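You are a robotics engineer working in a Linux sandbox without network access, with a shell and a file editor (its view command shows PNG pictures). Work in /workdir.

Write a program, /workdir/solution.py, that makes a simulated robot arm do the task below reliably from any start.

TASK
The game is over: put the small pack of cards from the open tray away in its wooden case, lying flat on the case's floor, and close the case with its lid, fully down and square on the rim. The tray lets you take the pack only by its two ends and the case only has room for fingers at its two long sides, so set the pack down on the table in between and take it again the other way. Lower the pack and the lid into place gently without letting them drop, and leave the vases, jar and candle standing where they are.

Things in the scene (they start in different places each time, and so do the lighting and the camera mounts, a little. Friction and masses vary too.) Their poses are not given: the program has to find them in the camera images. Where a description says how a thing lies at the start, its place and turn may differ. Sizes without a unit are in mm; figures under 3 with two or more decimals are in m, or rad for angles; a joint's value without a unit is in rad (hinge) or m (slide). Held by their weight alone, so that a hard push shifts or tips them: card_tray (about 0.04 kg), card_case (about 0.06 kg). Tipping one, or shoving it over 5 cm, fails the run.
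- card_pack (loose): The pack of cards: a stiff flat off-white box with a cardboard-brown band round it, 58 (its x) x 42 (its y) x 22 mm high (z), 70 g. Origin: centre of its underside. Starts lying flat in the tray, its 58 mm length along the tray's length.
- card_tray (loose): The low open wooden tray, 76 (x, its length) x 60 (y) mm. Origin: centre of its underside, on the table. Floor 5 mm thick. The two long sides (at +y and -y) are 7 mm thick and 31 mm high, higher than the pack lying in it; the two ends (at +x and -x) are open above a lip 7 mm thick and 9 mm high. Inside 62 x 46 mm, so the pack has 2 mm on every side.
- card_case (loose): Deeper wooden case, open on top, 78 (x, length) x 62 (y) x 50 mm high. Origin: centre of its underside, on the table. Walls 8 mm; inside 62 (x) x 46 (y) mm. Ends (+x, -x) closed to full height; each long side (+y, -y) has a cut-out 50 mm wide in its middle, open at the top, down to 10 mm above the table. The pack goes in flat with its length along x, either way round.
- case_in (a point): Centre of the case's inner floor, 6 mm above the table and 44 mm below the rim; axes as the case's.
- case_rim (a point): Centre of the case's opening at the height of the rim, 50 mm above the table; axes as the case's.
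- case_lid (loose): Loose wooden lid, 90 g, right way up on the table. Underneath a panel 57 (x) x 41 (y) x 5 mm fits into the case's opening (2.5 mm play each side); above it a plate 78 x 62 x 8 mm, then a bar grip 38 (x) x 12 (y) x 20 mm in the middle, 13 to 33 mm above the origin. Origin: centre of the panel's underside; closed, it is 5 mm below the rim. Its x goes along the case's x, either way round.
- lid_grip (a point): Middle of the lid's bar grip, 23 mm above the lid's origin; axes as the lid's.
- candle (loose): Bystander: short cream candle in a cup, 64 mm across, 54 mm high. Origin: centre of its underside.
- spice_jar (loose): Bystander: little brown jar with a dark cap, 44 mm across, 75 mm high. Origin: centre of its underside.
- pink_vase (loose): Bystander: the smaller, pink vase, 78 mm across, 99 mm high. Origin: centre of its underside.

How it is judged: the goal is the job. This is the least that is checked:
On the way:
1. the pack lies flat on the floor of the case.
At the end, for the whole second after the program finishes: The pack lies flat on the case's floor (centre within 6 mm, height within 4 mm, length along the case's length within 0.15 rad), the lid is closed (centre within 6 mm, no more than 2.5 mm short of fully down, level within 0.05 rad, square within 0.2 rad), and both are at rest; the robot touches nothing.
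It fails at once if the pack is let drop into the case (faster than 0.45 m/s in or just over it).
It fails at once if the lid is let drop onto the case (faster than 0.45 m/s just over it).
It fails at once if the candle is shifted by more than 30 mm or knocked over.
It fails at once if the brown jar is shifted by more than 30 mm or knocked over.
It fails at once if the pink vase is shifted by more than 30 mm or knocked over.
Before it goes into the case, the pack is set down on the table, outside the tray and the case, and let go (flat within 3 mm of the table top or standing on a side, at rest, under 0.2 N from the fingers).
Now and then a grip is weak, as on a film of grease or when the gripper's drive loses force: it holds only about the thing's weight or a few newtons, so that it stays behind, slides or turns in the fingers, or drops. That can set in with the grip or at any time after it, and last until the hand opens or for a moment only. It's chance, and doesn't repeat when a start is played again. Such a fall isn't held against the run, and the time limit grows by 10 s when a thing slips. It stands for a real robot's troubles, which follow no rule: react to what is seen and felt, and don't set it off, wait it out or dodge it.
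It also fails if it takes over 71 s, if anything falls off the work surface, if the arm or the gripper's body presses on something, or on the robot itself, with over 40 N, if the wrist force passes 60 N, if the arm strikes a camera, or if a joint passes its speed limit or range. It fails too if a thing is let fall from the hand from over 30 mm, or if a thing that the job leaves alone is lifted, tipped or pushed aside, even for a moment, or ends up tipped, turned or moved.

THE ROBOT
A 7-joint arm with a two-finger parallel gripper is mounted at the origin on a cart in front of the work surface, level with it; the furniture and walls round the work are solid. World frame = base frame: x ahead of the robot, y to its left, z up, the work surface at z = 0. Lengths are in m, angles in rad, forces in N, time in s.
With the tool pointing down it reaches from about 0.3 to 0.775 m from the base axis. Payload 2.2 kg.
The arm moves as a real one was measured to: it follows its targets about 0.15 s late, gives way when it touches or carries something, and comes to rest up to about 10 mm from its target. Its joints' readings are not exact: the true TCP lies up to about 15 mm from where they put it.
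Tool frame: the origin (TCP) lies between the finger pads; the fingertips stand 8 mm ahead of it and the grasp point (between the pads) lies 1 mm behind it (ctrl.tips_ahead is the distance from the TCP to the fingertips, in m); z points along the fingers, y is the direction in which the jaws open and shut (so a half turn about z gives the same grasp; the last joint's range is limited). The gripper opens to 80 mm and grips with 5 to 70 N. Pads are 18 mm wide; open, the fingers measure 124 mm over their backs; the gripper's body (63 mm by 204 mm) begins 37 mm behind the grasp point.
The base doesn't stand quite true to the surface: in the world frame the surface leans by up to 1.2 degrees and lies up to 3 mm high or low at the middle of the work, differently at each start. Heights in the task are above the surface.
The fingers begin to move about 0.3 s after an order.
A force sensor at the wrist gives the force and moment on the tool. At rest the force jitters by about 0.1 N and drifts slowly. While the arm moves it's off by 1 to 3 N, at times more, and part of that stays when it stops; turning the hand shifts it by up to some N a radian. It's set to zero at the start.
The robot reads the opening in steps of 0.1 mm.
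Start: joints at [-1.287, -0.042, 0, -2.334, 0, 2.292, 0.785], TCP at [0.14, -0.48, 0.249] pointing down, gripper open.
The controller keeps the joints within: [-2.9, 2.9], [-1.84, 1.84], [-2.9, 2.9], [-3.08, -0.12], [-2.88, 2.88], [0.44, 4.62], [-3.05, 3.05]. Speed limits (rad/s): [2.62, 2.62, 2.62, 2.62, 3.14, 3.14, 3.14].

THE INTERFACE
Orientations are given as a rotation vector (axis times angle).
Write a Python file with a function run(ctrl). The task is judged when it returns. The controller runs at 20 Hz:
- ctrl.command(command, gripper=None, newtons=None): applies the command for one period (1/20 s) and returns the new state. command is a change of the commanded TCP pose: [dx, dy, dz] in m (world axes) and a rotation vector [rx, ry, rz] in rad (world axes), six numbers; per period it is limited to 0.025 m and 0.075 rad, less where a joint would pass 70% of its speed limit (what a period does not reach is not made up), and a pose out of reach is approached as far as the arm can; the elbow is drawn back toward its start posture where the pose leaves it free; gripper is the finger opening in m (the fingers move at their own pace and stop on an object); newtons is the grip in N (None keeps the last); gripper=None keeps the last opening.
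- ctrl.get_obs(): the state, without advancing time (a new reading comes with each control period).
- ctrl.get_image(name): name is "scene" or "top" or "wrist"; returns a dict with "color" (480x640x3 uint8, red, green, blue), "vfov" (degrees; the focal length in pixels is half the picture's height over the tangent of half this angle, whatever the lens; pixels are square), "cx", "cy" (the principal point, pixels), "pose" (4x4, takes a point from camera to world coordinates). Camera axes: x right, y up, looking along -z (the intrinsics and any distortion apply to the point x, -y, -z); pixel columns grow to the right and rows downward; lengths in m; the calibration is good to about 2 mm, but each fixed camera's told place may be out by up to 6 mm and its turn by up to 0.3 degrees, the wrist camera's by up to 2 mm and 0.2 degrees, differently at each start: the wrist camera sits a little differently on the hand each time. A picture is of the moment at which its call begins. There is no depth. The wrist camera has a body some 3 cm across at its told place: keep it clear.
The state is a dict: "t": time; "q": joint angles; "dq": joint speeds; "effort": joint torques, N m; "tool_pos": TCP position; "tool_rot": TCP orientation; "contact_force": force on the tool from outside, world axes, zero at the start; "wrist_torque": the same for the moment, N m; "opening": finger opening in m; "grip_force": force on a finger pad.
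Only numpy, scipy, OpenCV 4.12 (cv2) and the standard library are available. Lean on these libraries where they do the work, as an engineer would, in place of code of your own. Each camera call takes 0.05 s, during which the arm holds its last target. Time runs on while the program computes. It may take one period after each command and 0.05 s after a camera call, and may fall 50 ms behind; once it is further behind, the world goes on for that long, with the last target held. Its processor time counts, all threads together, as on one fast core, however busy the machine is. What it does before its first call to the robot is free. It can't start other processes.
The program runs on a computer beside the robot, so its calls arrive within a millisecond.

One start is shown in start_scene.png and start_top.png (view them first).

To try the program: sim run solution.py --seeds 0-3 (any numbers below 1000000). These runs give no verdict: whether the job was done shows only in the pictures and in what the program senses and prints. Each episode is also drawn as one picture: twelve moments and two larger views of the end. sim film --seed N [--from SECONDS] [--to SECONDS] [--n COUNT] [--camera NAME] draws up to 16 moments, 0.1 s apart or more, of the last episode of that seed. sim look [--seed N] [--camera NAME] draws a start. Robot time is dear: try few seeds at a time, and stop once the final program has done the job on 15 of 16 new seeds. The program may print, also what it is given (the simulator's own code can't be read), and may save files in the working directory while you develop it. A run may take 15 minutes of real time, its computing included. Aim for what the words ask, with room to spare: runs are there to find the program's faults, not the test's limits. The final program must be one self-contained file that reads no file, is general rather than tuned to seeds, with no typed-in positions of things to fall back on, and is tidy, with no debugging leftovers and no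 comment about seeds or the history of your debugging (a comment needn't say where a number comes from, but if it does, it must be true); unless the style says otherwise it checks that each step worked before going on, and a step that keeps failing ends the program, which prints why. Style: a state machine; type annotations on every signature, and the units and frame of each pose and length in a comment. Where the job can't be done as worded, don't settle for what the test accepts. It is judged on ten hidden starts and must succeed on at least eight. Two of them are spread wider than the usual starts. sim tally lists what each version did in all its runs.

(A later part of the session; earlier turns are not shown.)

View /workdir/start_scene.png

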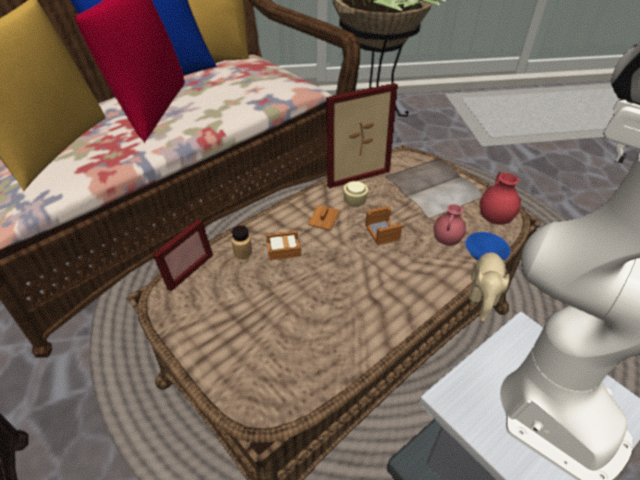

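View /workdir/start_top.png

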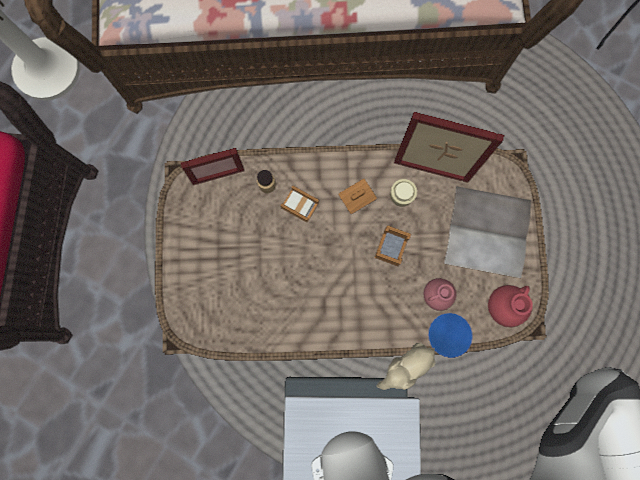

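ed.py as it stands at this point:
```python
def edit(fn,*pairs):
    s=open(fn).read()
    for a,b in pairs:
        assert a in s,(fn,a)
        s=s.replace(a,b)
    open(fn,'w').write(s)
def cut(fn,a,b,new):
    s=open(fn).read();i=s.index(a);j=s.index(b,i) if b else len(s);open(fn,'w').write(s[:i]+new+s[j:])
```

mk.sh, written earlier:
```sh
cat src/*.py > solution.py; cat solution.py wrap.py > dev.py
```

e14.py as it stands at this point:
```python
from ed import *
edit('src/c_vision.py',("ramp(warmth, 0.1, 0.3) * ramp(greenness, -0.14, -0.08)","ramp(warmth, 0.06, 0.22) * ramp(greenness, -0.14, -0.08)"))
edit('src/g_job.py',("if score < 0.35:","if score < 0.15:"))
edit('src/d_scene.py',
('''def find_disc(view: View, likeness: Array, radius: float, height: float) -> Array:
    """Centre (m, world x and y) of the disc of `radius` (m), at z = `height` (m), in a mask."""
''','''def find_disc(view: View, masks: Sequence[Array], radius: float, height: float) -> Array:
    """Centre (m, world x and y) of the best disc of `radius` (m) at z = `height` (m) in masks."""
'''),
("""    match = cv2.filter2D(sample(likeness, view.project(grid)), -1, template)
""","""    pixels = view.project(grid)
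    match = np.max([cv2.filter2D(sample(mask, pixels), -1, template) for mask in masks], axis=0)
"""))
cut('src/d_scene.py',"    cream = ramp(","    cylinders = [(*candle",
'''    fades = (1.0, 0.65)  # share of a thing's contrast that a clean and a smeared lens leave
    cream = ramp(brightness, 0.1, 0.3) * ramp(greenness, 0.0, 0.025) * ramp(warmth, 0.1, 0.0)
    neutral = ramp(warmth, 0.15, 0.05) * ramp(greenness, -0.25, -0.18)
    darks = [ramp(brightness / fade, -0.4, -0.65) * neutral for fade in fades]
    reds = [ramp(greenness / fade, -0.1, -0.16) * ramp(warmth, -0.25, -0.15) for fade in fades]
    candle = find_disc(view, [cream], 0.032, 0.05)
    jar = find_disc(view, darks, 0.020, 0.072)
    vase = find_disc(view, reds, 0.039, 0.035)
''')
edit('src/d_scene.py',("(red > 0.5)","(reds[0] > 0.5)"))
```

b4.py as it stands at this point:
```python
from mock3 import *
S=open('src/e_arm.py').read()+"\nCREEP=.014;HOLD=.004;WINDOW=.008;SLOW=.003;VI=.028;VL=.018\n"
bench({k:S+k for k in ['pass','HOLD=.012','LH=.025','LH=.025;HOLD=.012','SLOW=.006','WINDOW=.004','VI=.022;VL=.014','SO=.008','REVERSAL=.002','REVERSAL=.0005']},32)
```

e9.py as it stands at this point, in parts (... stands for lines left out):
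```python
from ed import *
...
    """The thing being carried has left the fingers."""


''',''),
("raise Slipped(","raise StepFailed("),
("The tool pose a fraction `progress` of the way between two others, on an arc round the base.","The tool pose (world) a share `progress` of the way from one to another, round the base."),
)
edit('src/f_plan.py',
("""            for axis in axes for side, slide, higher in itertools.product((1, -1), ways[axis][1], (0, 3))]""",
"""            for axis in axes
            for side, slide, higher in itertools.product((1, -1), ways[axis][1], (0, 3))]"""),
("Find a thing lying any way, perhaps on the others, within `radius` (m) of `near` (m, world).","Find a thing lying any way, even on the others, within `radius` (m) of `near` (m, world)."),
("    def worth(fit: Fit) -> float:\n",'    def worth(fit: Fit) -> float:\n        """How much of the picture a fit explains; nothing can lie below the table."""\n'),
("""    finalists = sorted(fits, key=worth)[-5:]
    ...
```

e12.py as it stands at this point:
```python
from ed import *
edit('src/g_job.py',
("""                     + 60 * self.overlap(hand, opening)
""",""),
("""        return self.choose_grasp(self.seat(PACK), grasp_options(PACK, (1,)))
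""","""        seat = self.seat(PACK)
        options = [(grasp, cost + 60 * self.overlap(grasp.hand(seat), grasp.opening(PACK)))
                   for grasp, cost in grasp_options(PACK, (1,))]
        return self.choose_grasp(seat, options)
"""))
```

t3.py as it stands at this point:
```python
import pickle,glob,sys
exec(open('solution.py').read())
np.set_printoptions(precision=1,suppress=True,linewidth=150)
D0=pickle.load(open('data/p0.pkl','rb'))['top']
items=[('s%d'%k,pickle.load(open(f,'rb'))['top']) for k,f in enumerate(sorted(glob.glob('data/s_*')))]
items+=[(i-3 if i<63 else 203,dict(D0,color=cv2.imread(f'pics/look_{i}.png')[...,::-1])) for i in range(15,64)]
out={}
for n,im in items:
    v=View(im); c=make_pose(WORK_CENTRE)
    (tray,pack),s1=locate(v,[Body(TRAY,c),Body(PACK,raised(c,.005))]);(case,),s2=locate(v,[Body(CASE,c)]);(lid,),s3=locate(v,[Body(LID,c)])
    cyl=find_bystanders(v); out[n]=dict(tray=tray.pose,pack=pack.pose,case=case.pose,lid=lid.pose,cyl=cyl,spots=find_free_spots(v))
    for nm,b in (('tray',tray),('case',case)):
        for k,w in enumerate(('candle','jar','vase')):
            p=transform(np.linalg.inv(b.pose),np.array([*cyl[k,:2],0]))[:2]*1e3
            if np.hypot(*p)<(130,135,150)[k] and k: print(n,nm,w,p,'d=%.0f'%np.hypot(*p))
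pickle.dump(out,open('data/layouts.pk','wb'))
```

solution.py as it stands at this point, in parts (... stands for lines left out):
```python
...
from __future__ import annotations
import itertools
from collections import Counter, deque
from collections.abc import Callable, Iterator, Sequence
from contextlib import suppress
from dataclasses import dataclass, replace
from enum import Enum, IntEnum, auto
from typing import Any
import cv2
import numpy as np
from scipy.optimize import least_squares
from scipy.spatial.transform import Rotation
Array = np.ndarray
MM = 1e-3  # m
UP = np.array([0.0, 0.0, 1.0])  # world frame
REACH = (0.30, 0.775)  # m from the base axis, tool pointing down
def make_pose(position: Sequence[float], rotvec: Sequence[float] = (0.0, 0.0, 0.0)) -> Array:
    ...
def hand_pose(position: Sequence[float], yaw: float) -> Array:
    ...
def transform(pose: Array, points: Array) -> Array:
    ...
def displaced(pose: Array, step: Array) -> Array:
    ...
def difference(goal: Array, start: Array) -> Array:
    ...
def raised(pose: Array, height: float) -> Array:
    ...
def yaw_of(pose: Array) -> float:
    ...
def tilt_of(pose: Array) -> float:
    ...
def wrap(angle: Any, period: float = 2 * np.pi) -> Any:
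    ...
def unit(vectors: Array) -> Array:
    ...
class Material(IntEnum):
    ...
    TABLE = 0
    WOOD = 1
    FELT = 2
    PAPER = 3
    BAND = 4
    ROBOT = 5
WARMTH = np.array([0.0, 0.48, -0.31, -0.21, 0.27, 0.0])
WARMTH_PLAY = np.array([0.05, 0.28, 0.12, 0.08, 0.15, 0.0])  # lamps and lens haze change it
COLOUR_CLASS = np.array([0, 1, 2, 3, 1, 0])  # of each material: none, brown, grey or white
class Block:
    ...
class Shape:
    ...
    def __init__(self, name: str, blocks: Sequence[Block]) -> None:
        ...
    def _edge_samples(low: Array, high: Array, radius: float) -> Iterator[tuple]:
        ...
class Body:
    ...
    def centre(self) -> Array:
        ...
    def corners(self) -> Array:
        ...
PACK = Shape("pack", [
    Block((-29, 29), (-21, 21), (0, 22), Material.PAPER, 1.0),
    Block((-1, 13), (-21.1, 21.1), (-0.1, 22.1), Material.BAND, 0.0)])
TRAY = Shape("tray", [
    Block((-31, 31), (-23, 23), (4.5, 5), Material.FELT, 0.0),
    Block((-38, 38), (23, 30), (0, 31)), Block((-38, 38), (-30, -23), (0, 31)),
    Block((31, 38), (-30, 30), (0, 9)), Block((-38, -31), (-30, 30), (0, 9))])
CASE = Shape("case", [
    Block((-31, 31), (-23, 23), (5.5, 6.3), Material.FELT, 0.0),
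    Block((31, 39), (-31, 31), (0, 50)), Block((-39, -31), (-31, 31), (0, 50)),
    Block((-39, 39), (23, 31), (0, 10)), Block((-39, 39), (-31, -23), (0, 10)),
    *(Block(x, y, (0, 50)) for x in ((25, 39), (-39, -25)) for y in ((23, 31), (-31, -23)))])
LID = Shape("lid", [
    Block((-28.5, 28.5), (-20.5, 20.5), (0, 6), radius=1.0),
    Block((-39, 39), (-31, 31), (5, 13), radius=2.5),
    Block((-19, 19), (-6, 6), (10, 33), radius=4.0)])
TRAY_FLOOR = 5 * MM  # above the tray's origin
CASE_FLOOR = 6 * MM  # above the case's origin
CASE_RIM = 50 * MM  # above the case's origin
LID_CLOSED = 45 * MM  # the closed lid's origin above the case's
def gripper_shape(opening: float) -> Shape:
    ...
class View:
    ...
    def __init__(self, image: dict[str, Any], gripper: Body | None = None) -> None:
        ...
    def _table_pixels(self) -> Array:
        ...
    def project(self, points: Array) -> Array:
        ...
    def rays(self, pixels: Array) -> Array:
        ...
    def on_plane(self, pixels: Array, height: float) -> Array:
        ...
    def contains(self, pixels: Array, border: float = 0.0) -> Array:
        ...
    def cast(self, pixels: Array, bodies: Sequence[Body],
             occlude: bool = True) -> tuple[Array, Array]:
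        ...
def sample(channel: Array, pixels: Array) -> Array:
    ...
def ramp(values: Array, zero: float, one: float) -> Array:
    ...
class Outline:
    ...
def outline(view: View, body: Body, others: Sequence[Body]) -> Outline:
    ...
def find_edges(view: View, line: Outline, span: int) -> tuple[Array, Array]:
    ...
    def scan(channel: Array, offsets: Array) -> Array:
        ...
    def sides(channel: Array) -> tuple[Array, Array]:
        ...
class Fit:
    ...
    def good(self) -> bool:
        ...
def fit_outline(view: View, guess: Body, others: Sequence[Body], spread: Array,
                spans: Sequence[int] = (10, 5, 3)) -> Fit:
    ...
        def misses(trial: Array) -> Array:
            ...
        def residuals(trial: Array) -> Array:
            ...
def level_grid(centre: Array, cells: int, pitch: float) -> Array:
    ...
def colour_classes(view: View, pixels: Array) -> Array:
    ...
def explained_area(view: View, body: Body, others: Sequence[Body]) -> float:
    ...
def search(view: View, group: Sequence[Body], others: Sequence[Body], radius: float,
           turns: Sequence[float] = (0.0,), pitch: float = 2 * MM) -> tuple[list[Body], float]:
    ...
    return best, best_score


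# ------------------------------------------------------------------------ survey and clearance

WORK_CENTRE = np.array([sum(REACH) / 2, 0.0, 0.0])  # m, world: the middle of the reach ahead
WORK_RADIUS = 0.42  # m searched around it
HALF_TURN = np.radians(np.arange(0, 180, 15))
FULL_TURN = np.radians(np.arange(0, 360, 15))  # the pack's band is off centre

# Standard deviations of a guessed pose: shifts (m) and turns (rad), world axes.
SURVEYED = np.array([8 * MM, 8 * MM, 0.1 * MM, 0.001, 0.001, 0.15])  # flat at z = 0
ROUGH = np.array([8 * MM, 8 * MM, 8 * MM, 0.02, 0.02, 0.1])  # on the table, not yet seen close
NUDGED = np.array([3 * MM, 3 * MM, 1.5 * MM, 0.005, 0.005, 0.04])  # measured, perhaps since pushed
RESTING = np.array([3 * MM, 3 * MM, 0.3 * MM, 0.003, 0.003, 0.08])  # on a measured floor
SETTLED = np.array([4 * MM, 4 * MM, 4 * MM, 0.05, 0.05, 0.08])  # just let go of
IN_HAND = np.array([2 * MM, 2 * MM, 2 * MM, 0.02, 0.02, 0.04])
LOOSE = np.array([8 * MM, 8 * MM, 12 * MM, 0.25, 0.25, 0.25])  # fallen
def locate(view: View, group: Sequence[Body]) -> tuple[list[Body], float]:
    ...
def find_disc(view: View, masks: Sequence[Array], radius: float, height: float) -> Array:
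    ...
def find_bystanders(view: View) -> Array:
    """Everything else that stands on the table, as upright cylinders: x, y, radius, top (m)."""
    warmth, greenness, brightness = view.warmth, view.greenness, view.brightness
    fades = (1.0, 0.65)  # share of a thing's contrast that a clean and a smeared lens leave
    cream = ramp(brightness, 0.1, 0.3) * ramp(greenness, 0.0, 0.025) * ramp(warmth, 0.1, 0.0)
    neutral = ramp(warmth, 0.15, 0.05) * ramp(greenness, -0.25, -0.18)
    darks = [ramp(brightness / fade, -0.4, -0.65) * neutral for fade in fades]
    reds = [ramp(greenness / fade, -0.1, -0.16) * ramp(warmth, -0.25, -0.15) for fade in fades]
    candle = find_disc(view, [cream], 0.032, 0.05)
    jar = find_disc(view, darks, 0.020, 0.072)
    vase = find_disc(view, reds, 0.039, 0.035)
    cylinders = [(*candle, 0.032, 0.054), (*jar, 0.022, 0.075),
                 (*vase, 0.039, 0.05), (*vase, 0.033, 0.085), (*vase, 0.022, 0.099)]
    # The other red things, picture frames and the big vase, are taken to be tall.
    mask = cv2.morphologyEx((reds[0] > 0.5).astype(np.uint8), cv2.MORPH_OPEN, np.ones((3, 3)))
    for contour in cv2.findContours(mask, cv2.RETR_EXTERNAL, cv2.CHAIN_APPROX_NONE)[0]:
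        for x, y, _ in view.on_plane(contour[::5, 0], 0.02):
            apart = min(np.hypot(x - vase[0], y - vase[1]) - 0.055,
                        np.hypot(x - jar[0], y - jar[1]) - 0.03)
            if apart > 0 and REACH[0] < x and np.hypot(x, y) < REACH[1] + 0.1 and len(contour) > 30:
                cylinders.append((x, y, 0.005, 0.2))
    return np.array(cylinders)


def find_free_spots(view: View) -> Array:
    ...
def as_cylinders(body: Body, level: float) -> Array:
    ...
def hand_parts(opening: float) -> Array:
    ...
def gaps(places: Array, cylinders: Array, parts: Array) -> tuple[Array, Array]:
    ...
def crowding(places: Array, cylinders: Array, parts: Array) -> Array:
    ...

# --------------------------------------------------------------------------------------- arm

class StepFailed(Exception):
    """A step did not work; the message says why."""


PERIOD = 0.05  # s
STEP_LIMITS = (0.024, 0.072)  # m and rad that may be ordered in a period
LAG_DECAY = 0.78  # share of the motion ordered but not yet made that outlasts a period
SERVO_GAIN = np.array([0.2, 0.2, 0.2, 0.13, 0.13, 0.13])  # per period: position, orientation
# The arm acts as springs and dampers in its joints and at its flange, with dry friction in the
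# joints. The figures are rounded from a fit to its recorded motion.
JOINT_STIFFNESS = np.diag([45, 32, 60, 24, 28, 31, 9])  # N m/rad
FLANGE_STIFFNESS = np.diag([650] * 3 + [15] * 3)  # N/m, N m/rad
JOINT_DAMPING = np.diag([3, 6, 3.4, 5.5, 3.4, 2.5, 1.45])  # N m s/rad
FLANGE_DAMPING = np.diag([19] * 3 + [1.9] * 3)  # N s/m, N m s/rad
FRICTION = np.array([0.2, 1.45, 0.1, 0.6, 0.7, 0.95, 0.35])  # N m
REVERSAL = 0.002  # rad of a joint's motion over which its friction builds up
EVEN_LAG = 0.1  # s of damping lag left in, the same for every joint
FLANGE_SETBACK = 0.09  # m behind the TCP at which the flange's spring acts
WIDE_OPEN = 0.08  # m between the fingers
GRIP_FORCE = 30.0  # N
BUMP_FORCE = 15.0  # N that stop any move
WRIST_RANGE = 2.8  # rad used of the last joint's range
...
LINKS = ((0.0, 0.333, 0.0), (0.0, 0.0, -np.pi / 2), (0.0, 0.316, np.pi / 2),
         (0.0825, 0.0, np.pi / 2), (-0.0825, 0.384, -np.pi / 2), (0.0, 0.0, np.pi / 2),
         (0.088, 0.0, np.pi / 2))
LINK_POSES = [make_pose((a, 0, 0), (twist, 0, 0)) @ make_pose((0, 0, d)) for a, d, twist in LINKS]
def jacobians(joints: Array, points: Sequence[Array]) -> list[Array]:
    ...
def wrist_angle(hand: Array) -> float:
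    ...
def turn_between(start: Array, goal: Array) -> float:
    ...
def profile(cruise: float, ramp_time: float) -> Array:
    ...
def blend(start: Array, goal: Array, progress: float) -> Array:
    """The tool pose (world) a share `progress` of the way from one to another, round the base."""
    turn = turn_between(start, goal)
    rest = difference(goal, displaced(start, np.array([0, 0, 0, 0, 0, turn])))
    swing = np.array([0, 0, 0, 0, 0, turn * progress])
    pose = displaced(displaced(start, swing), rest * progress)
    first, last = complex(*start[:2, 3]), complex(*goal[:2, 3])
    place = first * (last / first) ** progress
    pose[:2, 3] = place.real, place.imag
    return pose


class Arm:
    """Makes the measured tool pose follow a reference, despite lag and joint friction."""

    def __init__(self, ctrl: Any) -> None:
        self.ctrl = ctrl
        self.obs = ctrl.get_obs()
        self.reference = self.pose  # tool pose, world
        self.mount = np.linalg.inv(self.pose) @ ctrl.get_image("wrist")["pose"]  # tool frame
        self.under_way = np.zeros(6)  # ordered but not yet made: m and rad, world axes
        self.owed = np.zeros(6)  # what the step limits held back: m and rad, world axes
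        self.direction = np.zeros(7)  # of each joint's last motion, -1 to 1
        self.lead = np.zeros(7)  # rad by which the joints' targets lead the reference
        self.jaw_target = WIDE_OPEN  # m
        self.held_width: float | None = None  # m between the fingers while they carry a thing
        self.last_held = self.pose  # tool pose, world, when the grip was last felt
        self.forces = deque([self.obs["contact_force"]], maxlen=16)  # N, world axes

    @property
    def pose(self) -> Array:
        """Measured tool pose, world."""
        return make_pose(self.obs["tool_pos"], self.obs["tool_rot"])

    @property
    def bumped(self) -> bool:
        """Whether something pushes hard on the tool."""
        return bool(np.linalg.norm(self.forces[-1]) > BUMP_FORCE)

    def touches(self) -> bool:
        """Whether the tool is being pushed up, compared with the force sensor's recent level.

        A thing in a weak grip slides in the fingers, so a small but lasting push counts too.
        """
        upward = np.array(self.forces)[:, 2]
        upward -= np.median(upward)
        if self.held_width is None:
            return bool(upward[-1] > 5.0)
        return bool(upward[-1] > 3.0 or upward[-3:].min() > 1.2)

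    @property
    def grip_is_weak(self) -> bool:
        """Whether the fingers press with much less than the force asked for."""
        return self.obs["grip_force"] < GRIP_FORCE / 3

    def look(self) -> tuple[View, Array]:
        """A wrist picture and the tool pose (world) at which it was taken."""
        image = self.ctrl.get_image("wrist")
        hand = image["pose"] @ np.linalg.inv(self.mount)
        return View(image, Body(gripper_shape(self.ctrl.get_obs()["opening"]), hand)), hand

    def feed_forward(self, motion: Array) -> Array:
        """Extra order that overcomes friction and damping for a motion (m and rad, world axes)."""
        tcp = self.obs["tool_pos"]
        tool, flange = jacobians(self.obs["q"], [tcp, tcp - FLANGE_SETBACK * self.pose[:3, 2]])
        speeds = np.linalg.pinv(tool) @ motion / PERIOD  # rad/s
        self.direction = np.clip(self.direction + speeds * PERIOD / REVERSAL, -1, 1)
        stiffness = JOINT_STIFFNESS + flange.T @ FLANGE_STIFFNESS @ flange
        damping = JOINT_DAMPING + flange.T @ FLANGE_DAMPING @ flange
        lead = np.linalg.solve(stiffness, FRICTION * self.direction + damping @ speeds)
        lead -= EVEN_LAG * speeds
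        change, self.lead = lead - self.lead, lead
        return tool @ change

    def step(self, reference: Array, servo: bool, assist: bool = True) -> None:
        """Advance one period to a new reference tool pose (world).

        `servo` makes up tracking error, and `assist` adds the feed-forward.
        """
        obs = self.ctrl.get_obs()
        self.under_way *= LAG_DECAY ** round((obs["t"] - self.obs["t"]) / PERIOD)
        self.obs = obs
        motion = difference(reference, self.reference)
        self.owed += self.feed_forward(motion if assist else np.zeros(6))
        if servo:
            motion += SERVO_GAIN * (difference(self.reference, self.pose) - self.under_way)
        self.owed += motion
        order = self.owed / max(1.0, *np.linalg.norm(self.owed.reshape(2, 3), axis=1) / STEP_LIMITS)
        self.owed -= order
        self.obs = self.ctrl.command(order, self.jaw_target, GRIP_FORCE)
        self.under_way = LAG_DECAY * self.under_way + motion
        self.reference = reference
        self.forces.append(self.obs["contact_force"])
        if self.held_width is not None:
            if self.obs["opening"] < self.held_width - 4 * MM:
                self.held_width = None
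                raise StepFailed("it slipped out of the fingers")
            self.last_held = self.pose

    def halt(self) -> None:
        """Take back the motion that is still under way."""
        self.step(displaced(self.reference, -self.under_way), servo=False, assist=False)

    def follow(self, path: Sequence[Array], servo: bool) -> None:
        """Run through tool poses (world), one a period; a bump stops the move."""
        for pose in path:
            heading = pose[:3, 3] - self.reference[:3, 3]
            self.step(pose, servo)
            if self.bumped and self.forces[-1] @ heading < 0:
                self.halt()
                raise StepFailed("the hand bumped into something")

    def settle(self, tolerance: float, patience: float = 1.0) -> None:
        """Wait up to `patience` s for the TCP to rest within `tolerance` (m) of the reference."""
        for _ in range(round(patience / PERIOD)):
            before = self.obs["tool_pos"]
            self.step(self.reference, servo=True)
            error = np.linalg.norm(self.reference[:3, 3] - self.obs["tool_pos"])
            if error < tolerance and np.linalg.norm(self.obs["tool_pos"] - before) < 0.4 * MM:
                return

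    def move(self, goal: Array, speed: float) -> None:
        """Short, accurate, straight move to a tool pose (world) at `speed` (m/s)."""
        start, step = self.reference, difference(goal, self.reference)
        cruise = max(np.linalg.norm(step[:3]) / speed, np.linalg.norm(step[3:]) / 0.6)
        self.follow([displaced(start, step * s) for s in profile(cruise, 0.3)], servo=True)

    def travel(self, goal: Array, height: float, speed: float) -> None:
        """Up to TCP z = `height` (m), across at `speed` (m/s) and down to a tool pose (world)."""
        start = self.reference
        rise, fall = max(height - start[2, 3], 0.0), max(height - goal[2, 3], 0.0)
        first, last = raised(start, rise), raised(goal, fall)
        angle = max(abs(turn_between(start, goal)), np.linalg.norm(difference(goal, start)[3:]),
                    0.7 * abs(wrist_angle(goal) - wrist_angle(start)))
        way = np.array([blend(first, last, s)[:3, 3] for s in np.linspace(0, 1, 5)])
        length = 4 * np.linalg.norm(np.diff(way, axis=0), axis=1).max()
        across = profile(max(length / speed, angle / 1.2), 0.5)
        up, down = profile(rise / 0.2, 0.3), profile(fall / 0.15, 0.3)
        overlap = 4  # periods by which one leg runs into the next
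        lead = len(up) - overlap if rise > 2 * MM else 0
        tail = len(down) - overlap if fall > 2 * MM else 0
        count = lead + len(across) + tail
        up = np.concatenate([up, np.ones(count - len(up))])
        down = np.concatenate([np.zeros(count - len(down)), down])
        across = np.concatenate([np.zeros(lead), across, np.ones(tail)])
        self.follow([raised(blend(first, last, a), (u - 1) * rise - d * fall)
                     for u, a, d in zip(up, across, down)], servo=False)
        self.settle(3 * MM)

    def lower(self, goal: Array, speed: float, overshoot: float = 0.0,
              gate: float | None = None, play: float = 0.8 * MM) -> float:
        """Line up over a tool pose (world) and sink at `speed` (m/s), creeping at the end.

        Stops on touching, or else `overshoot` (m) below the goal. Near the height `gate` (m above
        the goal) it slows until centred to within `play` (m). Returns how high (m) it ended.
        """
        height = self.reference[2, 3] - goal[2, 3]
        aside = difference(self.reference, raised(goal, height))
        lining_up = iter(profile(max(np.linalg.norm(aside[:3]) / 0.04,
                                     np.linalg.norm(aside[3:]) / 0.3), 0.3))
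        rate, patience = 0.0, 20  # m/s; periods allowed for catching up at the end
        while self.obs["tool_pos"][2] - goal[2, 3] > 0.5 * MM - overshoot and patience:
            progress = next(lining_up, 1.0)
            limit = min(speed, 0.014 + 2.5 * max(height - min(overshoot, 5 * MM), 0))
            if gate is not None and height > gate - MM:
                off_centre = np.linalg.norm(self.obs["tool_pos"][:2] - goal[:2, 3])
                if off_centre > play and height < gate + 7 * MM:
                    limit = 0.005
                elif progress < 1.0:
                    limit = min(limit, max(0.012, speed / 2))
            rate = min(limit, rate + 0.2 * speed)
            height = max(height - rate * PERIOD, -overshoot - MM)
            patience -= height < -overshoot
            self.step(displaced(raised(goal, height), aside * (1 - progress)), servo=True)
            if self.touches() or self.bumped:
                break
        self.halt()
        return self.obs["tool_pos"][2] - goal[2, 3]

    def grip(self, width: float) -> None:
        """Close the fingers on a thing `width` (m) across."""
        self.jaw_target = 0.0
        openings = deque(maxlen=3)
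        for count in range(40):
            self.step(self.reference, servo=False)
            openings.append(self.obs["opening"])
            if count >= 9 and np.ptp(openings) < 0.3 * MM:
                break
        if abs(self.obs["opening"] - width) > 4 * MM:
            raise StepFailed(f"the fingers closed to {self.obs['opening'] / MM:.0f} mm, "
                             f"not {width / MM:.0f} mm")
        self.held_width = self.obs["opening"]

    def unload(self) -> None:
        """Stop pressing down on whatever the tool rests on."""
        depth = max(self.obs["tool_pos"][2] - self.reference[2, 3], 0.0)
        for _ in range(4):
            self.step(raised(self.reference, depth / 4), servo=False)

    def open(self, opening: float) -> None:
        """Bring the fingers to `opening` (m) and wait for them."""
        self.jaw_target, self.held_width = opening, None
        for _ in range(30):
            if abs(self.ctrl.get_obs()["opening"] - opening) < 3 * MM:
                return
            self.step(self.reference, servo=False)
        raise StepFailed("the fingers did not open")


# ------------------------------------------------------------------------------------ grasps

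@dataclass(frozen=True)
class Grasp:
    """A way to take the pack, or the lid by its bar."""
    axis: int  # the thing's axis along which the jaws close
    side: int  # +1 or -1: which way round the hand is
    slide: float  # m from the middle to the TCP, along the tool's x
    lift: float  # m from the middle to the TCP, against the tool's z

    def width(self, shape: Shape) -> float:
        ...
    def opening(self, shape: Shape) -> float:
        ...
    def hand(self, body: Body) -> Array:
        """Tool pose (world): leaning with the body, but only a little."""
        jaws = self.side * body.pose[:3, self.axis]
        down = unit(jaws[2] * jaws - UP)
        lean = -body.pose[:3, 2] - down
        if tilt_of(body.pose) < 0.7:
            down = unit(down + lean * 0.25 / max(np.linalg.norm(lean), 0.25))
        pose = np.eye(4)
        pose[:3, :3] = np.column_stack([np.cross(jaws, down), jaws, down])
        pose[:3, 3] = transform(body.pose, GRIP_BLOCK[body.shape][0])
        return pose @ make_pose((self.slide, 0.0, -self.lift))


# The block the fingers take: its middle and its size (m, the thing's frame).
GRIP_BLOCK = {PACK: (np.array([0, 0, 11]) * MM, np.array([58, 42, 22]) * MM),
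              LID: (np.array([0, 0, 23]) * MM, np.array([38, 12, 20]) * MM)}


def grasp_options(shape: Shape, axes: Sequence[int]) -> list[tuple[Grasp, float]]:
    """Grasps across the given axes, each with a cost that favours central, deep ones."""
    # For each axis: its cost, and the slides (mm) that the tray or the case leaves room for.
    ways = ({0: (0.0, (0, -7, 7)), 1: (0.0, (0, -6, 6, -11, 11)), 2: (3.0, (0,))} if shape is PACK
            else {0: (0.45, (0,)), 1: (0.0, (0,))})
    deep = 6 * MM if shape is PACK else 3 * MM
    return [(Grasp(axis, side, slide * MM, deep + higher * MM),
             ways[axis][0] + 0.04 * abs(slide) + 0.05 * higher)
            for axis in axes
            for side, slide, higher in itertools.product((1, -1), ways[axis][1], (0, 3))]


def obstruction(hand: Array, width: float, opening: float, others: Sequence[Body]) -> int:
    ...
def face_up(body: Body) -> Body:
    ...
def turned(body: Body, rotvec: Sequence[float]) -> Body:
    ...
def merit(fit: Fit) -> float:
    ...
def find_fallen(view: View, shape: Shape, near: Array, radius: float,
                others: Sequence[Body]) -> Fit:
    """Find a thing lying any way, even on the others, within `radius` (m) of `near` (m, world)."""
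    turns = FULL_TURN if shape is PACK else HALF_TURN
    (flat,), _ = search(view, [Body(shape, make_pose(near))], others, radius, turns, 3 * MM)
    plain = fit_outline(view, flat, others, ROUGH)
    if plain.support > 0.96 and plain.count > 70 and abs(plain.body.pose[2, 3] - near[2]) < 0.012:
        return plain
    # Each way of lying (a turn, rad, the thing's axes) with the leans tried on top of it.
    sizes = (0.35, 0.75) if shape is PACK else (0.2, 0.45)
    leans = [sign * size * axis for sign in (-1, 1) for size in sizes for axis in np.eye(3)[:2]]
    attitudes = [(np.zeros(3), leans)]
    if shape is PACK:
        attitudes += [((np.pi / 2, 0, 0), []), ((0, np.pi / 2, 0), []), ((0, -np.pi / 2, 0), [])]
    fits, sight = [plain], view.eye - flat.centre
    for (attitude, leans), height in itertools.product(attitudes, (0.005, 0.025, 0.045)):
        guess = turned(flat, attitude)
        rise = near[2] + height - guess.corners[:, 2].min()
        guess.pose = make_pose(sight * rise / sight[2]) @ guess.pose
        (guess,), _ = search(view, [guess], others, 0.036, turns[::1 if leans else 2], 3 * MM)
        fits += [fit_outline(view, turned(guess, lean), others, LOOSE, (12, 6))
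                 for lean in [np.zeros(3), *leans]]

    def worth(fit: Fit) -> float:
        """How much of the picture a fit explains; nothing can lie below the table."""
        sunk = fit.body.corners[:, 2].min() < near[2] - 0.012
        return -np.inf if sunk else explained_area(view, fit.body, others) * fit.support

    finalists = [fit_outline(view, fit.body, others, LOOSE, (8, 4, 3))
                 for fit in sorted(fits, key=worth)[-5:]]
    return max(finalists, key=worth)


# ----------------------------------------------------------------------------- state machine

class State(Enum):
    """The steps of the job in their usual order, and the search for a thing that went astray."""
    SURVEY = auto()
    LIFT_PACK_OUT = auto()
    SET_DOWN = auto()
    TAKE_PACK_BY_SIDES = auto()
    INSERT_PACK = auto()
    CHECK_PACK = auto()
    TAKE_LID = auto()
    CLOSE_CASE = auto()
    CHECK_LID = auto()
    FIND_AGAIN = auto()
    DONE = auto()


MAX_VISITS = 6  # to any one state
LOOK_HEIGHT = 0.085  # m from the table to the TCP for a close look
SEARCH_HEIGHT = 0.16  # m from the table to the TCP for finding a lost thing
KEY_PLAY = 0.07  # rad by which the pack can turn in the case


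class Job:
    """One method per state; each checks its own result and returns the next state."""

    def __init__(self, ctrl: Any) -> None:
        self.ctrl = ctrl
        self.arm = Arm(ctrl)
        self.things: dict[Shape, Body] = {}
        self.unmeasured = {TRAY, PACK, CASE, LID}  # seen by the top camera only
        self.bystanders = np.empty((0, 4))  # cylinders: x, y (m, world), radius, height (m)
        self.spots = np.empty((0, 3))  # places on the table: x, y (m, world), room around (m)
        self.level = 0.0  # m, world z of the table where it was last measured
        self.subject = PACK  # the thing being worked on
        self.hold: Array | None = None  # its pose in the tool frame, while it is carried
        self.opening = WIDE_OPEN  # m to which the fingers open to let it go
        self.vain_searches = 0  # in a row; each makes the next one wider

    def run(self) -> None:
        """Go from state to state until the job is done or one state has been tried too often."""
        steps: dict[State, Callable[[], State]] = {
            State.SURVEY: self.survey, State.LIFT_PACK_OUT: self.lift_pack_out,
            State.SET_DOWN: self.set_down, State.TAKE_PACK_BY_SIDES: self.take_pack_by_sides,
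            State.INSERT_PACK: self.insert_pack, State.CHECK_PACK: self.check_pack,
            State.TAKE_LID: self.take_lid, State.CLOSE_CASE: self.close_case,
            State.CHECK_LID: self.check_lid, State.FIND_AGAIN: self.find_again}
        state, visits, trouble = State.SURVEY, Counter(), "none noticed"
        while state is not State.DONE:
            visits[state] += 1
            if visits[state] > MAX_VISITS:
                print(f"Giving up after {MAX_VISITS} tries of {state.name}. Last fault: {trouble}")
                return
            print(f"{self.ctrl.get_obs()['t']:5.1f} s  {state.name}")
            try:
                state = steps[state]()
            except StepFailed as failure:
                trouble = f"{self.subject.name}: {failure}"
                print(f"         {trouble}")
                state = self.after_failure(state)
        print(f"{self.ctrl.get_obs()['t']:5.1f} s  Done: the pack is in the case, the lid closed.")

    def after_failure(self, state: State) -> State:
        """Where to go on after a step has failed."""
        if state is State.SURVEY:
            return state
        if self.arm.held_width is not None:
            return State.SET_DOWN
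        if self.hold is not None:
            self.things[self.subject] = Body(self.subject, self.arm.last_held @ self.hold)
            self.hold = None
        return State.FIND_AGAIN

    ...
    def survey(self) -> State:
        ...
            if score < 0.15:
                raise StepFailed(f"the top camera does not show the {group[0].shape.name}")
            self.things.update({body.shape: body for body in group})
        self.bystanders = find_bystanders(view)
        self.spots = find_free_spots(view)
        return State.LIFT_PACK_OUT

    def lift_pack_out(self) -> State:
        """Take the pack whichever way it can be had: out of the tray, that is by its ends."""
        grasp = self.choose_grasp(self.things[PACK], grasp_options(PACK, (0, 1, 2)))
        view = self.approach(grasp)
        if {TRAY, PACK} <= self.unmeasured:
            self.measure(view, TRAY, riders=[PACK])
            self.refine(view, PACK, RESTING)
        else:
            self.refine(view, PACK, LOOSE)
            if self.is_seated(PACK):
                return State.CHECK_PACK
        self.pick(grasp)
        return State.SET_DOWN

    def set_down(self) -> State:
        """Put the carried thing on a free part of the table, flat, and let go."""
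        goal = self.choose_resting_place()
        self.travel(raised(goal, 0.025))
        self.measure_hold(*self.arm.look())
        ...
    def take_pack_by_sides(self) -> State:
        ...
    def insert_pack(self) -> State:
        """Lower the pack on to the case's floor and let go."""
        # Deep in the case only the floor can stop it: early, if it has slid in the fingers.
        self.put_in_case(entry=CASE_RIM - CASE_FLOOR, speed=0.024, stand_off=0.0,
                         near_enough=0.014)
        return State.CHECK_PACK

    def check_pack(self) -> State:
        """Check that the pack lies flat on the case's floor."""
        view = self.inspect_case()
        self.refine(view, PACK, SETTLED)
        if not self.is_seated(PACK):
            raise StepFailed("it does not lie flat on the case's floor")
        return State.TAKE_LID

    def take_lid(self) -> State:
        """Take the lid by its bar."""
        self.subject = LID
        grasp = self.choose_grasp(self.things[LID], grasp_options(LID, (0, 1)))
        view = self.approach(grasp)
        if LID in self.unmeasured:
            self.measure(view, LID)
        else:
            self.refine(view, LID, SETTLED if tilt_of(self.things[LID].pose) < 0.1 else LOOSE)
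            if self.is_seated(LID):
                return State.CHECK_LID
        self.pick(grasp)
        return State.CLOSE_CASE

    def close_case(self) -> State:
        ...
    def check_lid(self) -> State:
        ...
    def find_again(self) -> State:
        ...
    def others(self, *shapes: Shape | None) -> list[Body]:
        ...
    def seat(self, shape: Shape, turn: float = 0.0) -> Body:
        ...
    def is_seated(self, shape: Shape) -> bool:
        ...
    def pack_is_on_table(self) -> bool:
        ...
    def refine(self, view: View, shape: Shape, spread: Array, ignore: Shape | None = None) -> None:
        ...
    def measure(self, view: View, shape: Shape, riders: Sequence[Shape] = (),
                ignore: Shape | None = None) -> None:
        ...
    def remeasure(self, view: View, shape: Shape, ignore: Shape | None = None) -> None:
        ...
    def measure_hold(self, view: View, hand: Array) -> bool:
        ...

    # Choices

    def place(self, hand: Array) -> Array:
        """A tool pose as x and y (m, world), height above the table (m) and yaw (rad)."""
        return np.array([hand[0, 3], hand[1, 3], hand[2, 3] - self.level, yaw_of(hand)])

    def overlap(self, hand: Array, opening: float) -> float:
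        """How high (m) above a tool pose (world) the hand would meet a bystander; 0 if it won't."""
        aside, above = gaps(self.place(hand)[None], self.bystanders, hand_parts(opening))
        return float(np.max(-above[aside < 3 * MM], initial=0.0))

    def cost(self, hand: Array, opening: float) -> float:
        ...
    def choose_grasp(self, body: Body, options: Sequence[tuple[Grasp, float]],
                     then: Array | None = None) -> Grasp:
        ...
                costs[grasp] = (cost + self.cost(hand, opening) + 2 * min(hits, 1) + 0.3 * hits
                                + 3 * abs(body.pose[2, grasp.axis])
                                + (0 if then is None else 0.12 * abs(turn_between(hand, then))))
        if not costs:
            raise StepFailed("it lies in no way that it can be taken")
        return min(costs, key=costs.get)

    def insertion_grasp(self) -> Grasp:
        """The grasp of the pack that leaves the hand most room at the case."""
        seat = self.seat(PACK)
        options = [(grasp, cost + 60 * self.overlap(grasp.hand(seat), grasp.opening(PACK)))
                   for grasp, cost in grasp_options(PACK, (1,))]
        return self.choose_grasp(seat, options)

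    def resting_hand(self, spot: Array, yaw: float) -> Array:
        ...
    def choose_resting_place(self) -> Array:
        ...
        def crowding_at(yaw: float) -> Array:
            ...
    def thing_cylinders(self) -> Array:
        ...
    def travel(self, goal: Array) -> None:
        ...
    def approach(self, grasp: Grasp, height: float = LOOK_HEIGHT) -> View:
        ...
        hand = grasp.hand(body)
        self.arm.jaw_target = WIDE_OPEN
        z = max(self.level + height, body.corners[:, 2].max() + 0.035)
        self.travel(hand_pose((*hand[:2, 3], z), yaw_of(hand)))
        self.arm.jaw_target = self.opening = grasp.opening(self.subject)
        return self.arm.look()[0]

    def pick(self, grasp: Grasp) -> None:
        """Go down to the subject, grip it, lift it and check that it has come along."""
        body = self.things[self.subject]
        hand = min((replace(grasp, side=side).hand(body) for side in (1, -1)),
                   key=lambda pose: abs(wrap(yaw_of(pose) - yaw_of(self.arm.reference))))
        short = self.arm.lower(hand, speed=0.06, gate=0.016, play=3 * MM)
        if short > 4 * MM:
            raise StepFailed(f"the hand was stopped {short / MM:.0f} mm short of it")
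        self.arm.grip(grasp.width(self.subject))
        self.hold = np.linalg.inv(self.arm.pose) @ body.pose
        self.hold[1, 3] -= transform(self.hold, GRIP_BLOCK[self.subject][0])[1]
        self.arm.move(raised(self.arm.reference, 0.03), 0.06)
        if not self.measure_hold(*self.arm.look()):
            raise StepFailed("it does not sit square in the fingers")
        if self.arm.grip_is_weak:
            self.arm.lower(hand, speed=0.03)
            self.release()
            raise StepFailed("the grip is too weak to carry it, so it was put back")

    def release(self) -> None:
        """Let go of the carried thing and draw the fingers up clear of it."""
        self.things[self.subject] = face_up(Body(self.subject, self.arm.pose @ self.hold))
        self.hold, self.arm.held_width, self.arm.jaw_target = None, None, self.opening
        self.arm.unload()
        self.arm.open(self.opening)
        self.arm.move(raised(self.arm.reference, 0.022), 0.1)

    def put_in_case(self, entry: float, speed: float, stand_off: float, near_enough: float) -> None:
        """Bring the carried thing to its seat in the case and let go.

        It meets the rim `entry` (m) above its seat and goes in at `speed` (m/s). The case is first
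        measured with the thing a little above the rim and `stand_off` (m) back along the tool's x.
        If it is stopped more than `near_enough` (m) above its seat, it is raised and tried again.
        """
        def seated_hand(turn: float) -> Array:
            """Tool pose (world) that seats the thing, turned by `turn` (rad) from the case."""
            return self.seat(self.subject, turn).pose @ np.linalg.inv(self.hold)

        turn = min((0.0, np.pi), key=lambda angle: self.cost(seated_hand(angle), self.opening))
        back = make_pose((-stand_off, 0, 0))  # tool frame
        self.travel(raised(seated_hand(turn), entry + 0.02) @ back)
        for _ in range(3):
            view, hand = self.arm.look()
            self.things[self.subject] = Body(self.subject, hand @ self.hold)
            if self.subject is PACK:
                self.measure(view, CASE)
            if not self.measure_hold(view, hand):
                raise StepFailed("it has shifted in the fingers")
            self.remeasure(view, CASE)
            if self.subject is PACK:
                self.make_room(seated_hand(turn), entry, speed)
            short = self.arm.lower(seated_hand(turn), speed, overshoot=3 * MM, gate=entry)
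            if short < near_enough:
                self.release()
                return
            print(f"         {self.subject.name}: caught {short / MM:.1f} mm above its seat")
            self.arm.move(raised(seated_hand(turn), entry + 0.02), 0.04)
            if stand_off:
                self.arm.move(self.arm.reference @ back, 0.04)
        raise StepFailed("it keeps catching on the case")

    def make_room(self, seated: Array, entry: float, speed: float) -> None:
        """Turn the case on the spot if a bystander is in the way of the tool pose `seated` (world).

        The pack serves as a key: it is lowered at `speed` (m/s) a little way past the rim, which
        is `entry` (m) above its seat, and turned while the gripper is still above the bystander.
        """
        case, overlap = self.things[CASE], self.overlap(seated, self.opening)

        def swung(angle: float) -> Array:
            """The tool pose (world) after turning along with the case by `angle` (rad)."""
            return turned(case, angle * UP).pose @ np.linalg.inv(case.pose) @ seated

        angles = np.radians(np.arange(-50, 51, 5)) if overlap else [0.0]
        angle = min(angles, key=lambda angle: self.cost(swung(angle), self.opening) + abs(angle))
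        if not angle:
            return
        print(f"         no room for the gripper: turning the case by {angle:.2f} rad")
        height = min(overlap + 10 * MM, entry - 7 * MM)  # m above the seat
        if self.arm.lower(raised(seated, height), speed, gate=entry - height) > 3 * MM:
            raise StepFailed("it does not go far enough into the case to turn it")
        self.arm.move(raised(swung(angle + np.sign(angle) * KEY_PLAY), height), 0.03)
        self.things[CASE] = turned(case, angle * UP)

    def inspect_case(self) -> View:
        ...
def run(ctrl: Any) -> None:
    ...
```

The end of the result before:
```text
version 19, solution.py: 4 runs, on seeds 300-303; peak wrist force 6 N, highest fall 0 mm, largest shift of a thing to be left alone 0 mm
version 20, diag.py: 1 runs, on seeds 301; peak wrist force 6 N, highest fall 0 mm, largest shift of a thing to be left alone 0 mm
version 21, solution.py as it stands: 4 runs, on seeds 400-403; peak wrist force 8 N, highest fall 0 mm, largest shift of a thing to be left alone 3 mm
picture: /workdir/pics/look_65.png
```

```bash
cd /workdir && cat > e15.py <<'X'
from ed import *
edit('src/d_scene.py',
("cylinders.append((x, y, 0.005, 0.2))","cylinders.append((x, y, 0.005, TALL))"),
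("HALF_TURN =","TALL = 0.2  # m taken as the height of a bystander whose size is not known\nHALF_TURN ="))
edit('src/e_arm.py',
("PERIOD = 0.05",'''class Blocked(StepFailed):
    """The hand met something on its way down to a grasp."""


PERIOD = 0.05'''))
edit('src/f_plan.py',
("A way to take the pack, or the lid by its bar.","A way to take the pack or the lid's bar between the fingers, or to straddle the tray."),
("""np.array([38, 12, 20]) * MM)}""","""np.array([38, 12, 20]) * MM),
              TRAY: (np.array([0, 0, 20]) * MM, np.array([76, 60, 22]) * MM)}"""),
("""    # For each axis: its cost, and the slides (mm) that the tray or the case leaves room for.
    ways = ({0: (0.0, (0, -7, 7)), 1: (0.0, (0, -6, 6, -11, 11)), 2: (3.0, (0,))} if shape is PACK
            else {0: (0.45, (0,)), 1: (0.0, (0,))})
    deep = 6 * MM if shape is PACK else 3 * MM
""","""    # For each axis: its cost, and the slides (mm) that there is room for.
    ways = {PACK: {0: (0.0, (0, -7, 7)), 1: (0.0, (0, -6, 6, -11, 11)), 2: (3.0, (0,))},
            LID: {0: (0.45, (0,)), 1: (0.0, (0,))},
            TRAY: {1: (0.0, (0, -8, 8, -16, 16))}}[shape]
    deep = 3 * MM if shape is LID else 6 * MM
"""))
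edit('src/g_job.py',
("    SURVEY = auto()\n","    SURVEY = auto()\n    TURN_TRAY = auto()  # only if a bystander stands in the gripper's way\n"),
("    CHECK_PACK = auto()\n","    CHECK_PACK = auto()\n    TURN_TRAY_BACK = auto()  # only after TURN_TRAY\n"),
("KEY_PLAY = 0.07  # rad by which the pack can turn in the case\n",
"""KEY_PLAY = 0.07  # rad by which the pack can turn in the case
STRADDLE_GAP = 0.6 * MM  # left between the fingers and the tray, so that it stays on the table
STRADDLE_PLAY = 0.03  # rad by which the tray can turn in that gap
ROOM_TURNS = np.radians(np.arange(-50, 51, 5))  # tried for the tray or the case, to make room
"""),
("""        self.vain_searches = 0  # in a row; each makes the next one wider
""","""        self.vain_searches = 0  # in a row; each makes the next one wider
        self.tray_home: Array | None = None  # the tray's first pose (world), while it is turned
"""),
("""            State.CHECK_LID: self.check_lid, State.FIND_AGAIN: self.find_again}""",
"""            State.CHECK_LID: self.check_lid, State.FIND_AGAIN: self.find_again,
            State.TURN_TRAY: self.turn_tray, State.TURN_TRAY_BACK: self.turn_tray_back}"""),
("        if state is State.SURVEY:\n","        if state in (State.SURVEY, State.TURN_TRAY, State.TURN_TRAY_BACK):\n"),
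("""    def lift_pack_out(self) -> State:
""","""    def turn_tray(self) -> State:
        \"\"\"Turn the tray on the spot, just far enough for the hand to reach the pack's ends.\"\"\"
        def cost(angle: float) -> float:
            \"\"\"Cost of turning by `angle` (rad) and of taking the pack afterwards.\"\"\"
            pack = turned(self.things[PACK], angle * UP)
            taking = min(cost + self.cost(grasp.hand(pack), grasp.opening(PACK))
                         for grasp, cost in grasp_options(PACK, (0,)))
            return taking + self.choose_straddle(angle)[1] + abs(angle)

        self.spin_tray(min(ROOM_TURNS[np.abs(ROOM_TURNS) > 0.2], key=cost), riders=[PACK])
        self.subject = PACK
        return State.LIFT_PACK_OUT

    def lift_pack_out(self) -> State:
"""),
("""        view = self.approach(grasp)
        if {TRAY, PACK} <= self.unmeasured:
""","""        in_tray = np.linalg.norm((self.things[PACK].centre - self.things[TRAY].centre)[:2]) < 0.01
        may_turn_tray = in_tray and self.tray_home is None
        if may_turn_tray and self.collides(grasp.hand(self.things[PACK]), grasp.opening(PACK)):
            return State.TURN_TRAY
        view = self.approach(grasp)
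        if {TRAY, PACK} <= self.unmeasured:
"""),
("""                return State.CHECK_PACK
        self.pick(grasp)
        return State.SET_DOWN
""","""                return State.CHECK_PACK
        try:
            self.pick(grasp)
        except Blocked:
            if may_turn_tray and self.cost(self.arm.pose, self.opening) > 0.3:
                return State.TURN_TRAY
            raise
        return State.SET_DOWN
"""),
("""on the case's floor")
        return State.TAKE_LID
""","""on the case's floor")
        return State.TAKE_LID if self.tray_home is None else State.TURN_TRAY_BACK

    def turn_tray_back(self) -> State:
        \"\"\"Leave the empty tray as it was found.\"\"\"
        self.spin_tray(wrap(yaw_of(self.tray_home) - yaw_of(self.things[TRAY].pose), np.pi))
        self.tray_home = None
        return State.TAKE_LID
"""),
("""    def overlap(self, hand""","""    def collides(self, hand: Array, opening: float) -> bool:
        \"\"\"Whether a tool pose (world) is surely inside one of the bystanders of known size.\"\"\"
        known = self.bystanders[self.bystanders[:, 3] < TALL]
        room = np.maximum(*gaps(self.place(hand)[None], known, hand_parts(opening)))  # m
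        return bool(room.min() < -8 * MM)

    def overlap(self, hand"""),
("""    def insertion_grasp(self)""","""    def choose_straddle(self, angle: float) -> tuple[Grasp, float]:
        \"\"\"The cheapest way to straddle the tray and turn it by `angle` (rad), and its cost.\"\"\"
        tray, costs = self.things[TRAY], {}
        for grasp, cost in grasp_options(TRAY, (1,)):
            first, last = grasp.hand(tray), grasp.hand(turned(tray, angle * UP))
            costs[grasp] = (cost + 20 * (abs(turn_between(first, last)) > np.pi)
                            + max(self.cost(hand, grasp.opening(TRAY)) for hand in (first, last)))
        return min(costs.items(), key=lambda item: item[1])

    def insertion_grasp(self)"""),
("""    def pick(self, grasp: Grasp) -> None:
        \"\"\"Go down to the subject, grip it, lift it and check that it has come along.\"\"\"
        body = self.things[self.subject]
        hand = min((replace(grasp, side=side).hand(body) for side in (1, -1)),
                   key=lambda pose: abs(wrap(yaw_of(pose) - yaw_of(self.arm.reference))))
        short = self.arm.lower(hand, speed=0.06, gate=0.016, play=3 * MM)
        if short > 4 * MM:
            raise StepFailed(f"the hand was stopped {short / MM:.0f} mm short of it")
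""","""    def descend(self, grasp: Grasp) -> Array:
        \"\"\"Bring the open fingers down round the subject; returns that tool pose (world).\"\"\"
        body = self.things[self.subject]
        hand = min((replace(grasp, side=side).hand(body) for side in (1, -1)),
                   key=lambda pose: abs(wrap(yaw_of(pose) - yaw_of(self.arm.reference))))
        short = self.arm.lower(hand, speed=0.06, gate=0.016, play=3 * MM)
        if short > 4 * MM:
            raise Blocked(f"the hand was stopped {short / MM:.0f} mm short of it")
        return hand

    def pick(self, grasp: Grasp) -> None:
        \"\"\"Go down to the subject, grip it, lift it and check that it has come along.\"\"\"
        body, hand = self.things[self.subject], self.descend(grasp)
"""),
("""    def put_in_case(self""","""    def spin_tray(self, angle: float, riders: Sequence[Shape] = ()) -> None:
        \"\"\"Turn the tray, with `riders` in it, by `angle` (rad) between loosely closed fingers.\"\"\"
        self.subject = TRAY
        grasp, _ = self.choose_straddle(angle)
        self.measure(self.approach(grasp), TRAY, riders)
        start = self.things[TRAY].pose
        if self.tray_home is None:
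            self.tray_home = start

        def motion(turn: float) -> Array:
            \"\"\"Takes poses (world) round the tray's middle by `turn` (rad), and it to its home.\"\"\"
            shift = make_pose([*(self.tray_home - start)[:2, 3], 0.0])
            return shift @ start @ make_pose((0, 0, 0), turn * UP) @ np.linalg.inv(start)

        hand = self.descend(grasp)
        self.arm.open(grasp.width(TRAY) + STRADDLE_GAP)
        self.arm.move(motion(angle + np.sign(angle) * STRADDLE_PLAY) @ hand, 0.03)
        self.arm.settle(1.5 * MM, patience=0.3)
        for shape in (TRAY, *riders):
            self.things[shape] = Body(shape, motion(angle) @ self.things[shape].pose)
        self.arm.open(self.opening)
        self.arm.move(raised(self.arm.reference, 0.05), 0.12)
        self.remeasure(self.arm.look()[0], TRAY)
        if abs(wrap(yaw_of(self.things[TRAY].pose) - yaw_of(start) - angle, np.pi)) > 0.07:
            raise StepFailed("it did not turn with the fingers")

    def put_in_case(self"""),
("""        angles = np.radians(np.arange(-50, 51, 5)) if overlap else [0.0]
        angle = min(angles, key=lambda angle: self.cost(swung(angle), self.opening) + abs(angle))
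""","""        costs = {angle: self.cost(swung(angle), self.opening)
                 + abs(turn_between(seated, swung(angle))) for angle in ROOM_TURNS}
        angle = min(costs, key=costs.get) if overlap else 0.0
"""))
edit('t3.py',("range(15,64)","range(15,66)"),("i-3 if i<63 else 203","i-3 if i<63 else {63:203,64:301,65:402}[i]"))
X
python3 e15.py; sh mk.sh; awk 'length>100{print FILENAME":"FNR": "length}' src/*.py; python3 t3.py | tail -4
cat > t5.py <<'X'
import pickle,time
exec(open('solution.py').read())
D=pickle.load(open('data/layouts.pk','rb'))
class A: reference=hand_pose((.14,-.48,.25),0)
def mk(d,cyl):
    J=Job.__new__(Job); J.arm=A(); J.level=0; J.bystanders=cyl; J.subject=PACK; J.things={s:Body(s,d[s.name]) for s in (TRAY,PACK,CASE,LID)}; return J
def room(J,h,o): return np.maximum(*gaps(J.place(h)[None],J.bystanders,hand_parts(o))).min()*1e3
def test(n,J):
    g=J.choose_grasp(J.things[PACK],grasp_options(PACK,(0,1,2))); h=g.hand(J.things[PACK])
    if not J.collides(h,.074): return
    out=[]; J.spin_tray=lambda a,riders:out.append(a); t=time.process_time(); J.turn_tray(); t=time.process_time()-t; a=out[0]; s,_=J.choose_straddle(a)
    T=J.things[TRAY]; rs=[room(J,s.hand(turned(T,k*a*UP)),.076) for k in (0,.5,1)]
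    J.things[PACK]=turned(J.things[PACK],a*UP); J.things[TRAY]=turned(T,a*UP); g2=J.choose_grasp(J.things[PACK],grasp_options(PACK,(0,1,2)))
    print(n,g.axis,'room %.0f'%room(J,h,.074),'angle %.0f'%np.degrees(a),s.slide,np.round(rs),'then',g2.axis,g2.slide,'%.0f'%room(J,g2.hand(J.things[PACK]),.074),'%.2fs'%t)
for n,d in D.items(): test(n,mk(d,d['cyl']))
K=list(D); rng=np.random.default_rng(0)
for _ in range(900):
    a,b=K[rng.integers(len(K))],K[rng.integers(len(K))]; c=D[b]['cyl']
    if any(np.linalg.norm(D[a]['tray'][:2,3]-c[k,:2])<m for k,m in ((0,.093),(1,.083),(2,.102))): continue
    test((a,b),mk(D[a],c))
X
python3 t5.py
```

```text
203 case jar [15.7 81.9] d=83
301 tray jar [114.   46.2] d=123
301 case vase [ 33.5 133.2] d=137
402 tray jar [-90.8 -24.4] d=94
402 0 room -13 angle -25 0.0 [16. 16. 18.] then 0 0.007 14 0.10s
(402, 12) 0 room -15 angle -40 -0.008 [16. 16. 17.] then 0 0.007 13 0.09s
(29, 203) 0 room -13 angle 25 0.0 [29. 25. 13.] then 0 0.0 9 0.09s
('s8', 45) 0 room -28 angle 40 0.0 [31. 27. 13.] then 0 0.007 12 0.09s
('s9', 58) 0 room -18 angle 30 0.0 [16. 16. 19.] then 0 0.0 17 0.09s
('s8', 35) 0 room -28 angle -40 0.0 [30. 27. 13.] then 0 -0.007 9 0.09s
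(33, 203) 0 room -15 angle 25 0.0 [16. 12. 11.] then 0 -0.007 10 0.09s
(402, 15) 0 room -8 angle -20 -0.008 [16. 18. 15.] then 0 0.007 14 0.09s
('s8', 48) 0 room -28 angle -35 0.0 [29. 27. 13.] then 0 -0.007 9 0.09s
(402, 31) 0 room -16 angle -25 0.0 [16. 16. 16.] then 0 0.007 9 0.09s
('s8', 44) 0 room -8 angle -30 0.0 [41. 40. 28.] then 0 0.0 22 0.09s
(301, 's7') 0 room -18 angle -30 0.0 [-23. -26. -22.] then 0 0.007 8 0.09s
('s9', 35) 0 room -16 angle 30 -0.008 [16. 16. 15.] then 0 -0.007 12 0.09s
('s8', 44) 0 room -8 angle -30 0.0 [41. 40. 28.] then 0 0.0 22 0.09s
('s8', 's10') 0 room -19 angle 35 0.0 [40. 28. 15.] then 0 0.0 14 0.09s
('s9', 42) 0 room -18 angle 35 0.0 [16. 16. 11.] then 0 -0.007 13 0.09s
(19, 47) 0 room -11 angle 25 0.0 [16. 16. 15.] then 0 -0.007 14 0.09s
('s8', 50) 0 room -12 angle -35 0.0 [41. 38. 25.] then 0 0.0 15 0.09s
(402, 26) 0 room -18 angle -30 0.0 [16. 16. 14.] then 0 0.007 11 0.09s
('s8', 26) 0 room -28 angle -40 0.0 [28. 27. 13.] then 0 -0.007 9 0.09s
(402, 26) 0 room -18 angle -30 0.0 [16. 16. 14.] then 0 0.007 11 0.09s
(402, 20) 0 room -18 angle -35 0.0 [16. 16. 15.] then 0 0.0 13 0.09s
(19, 47) 0 room -11 angle 25 0.0 [16. 16. 15.] then 0 -0.007 14 0.09s
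('s7', 13) 0 room -28 angle -35 0.0 [30. 27. 13.] then 0 -0.007 9 0.09s
```

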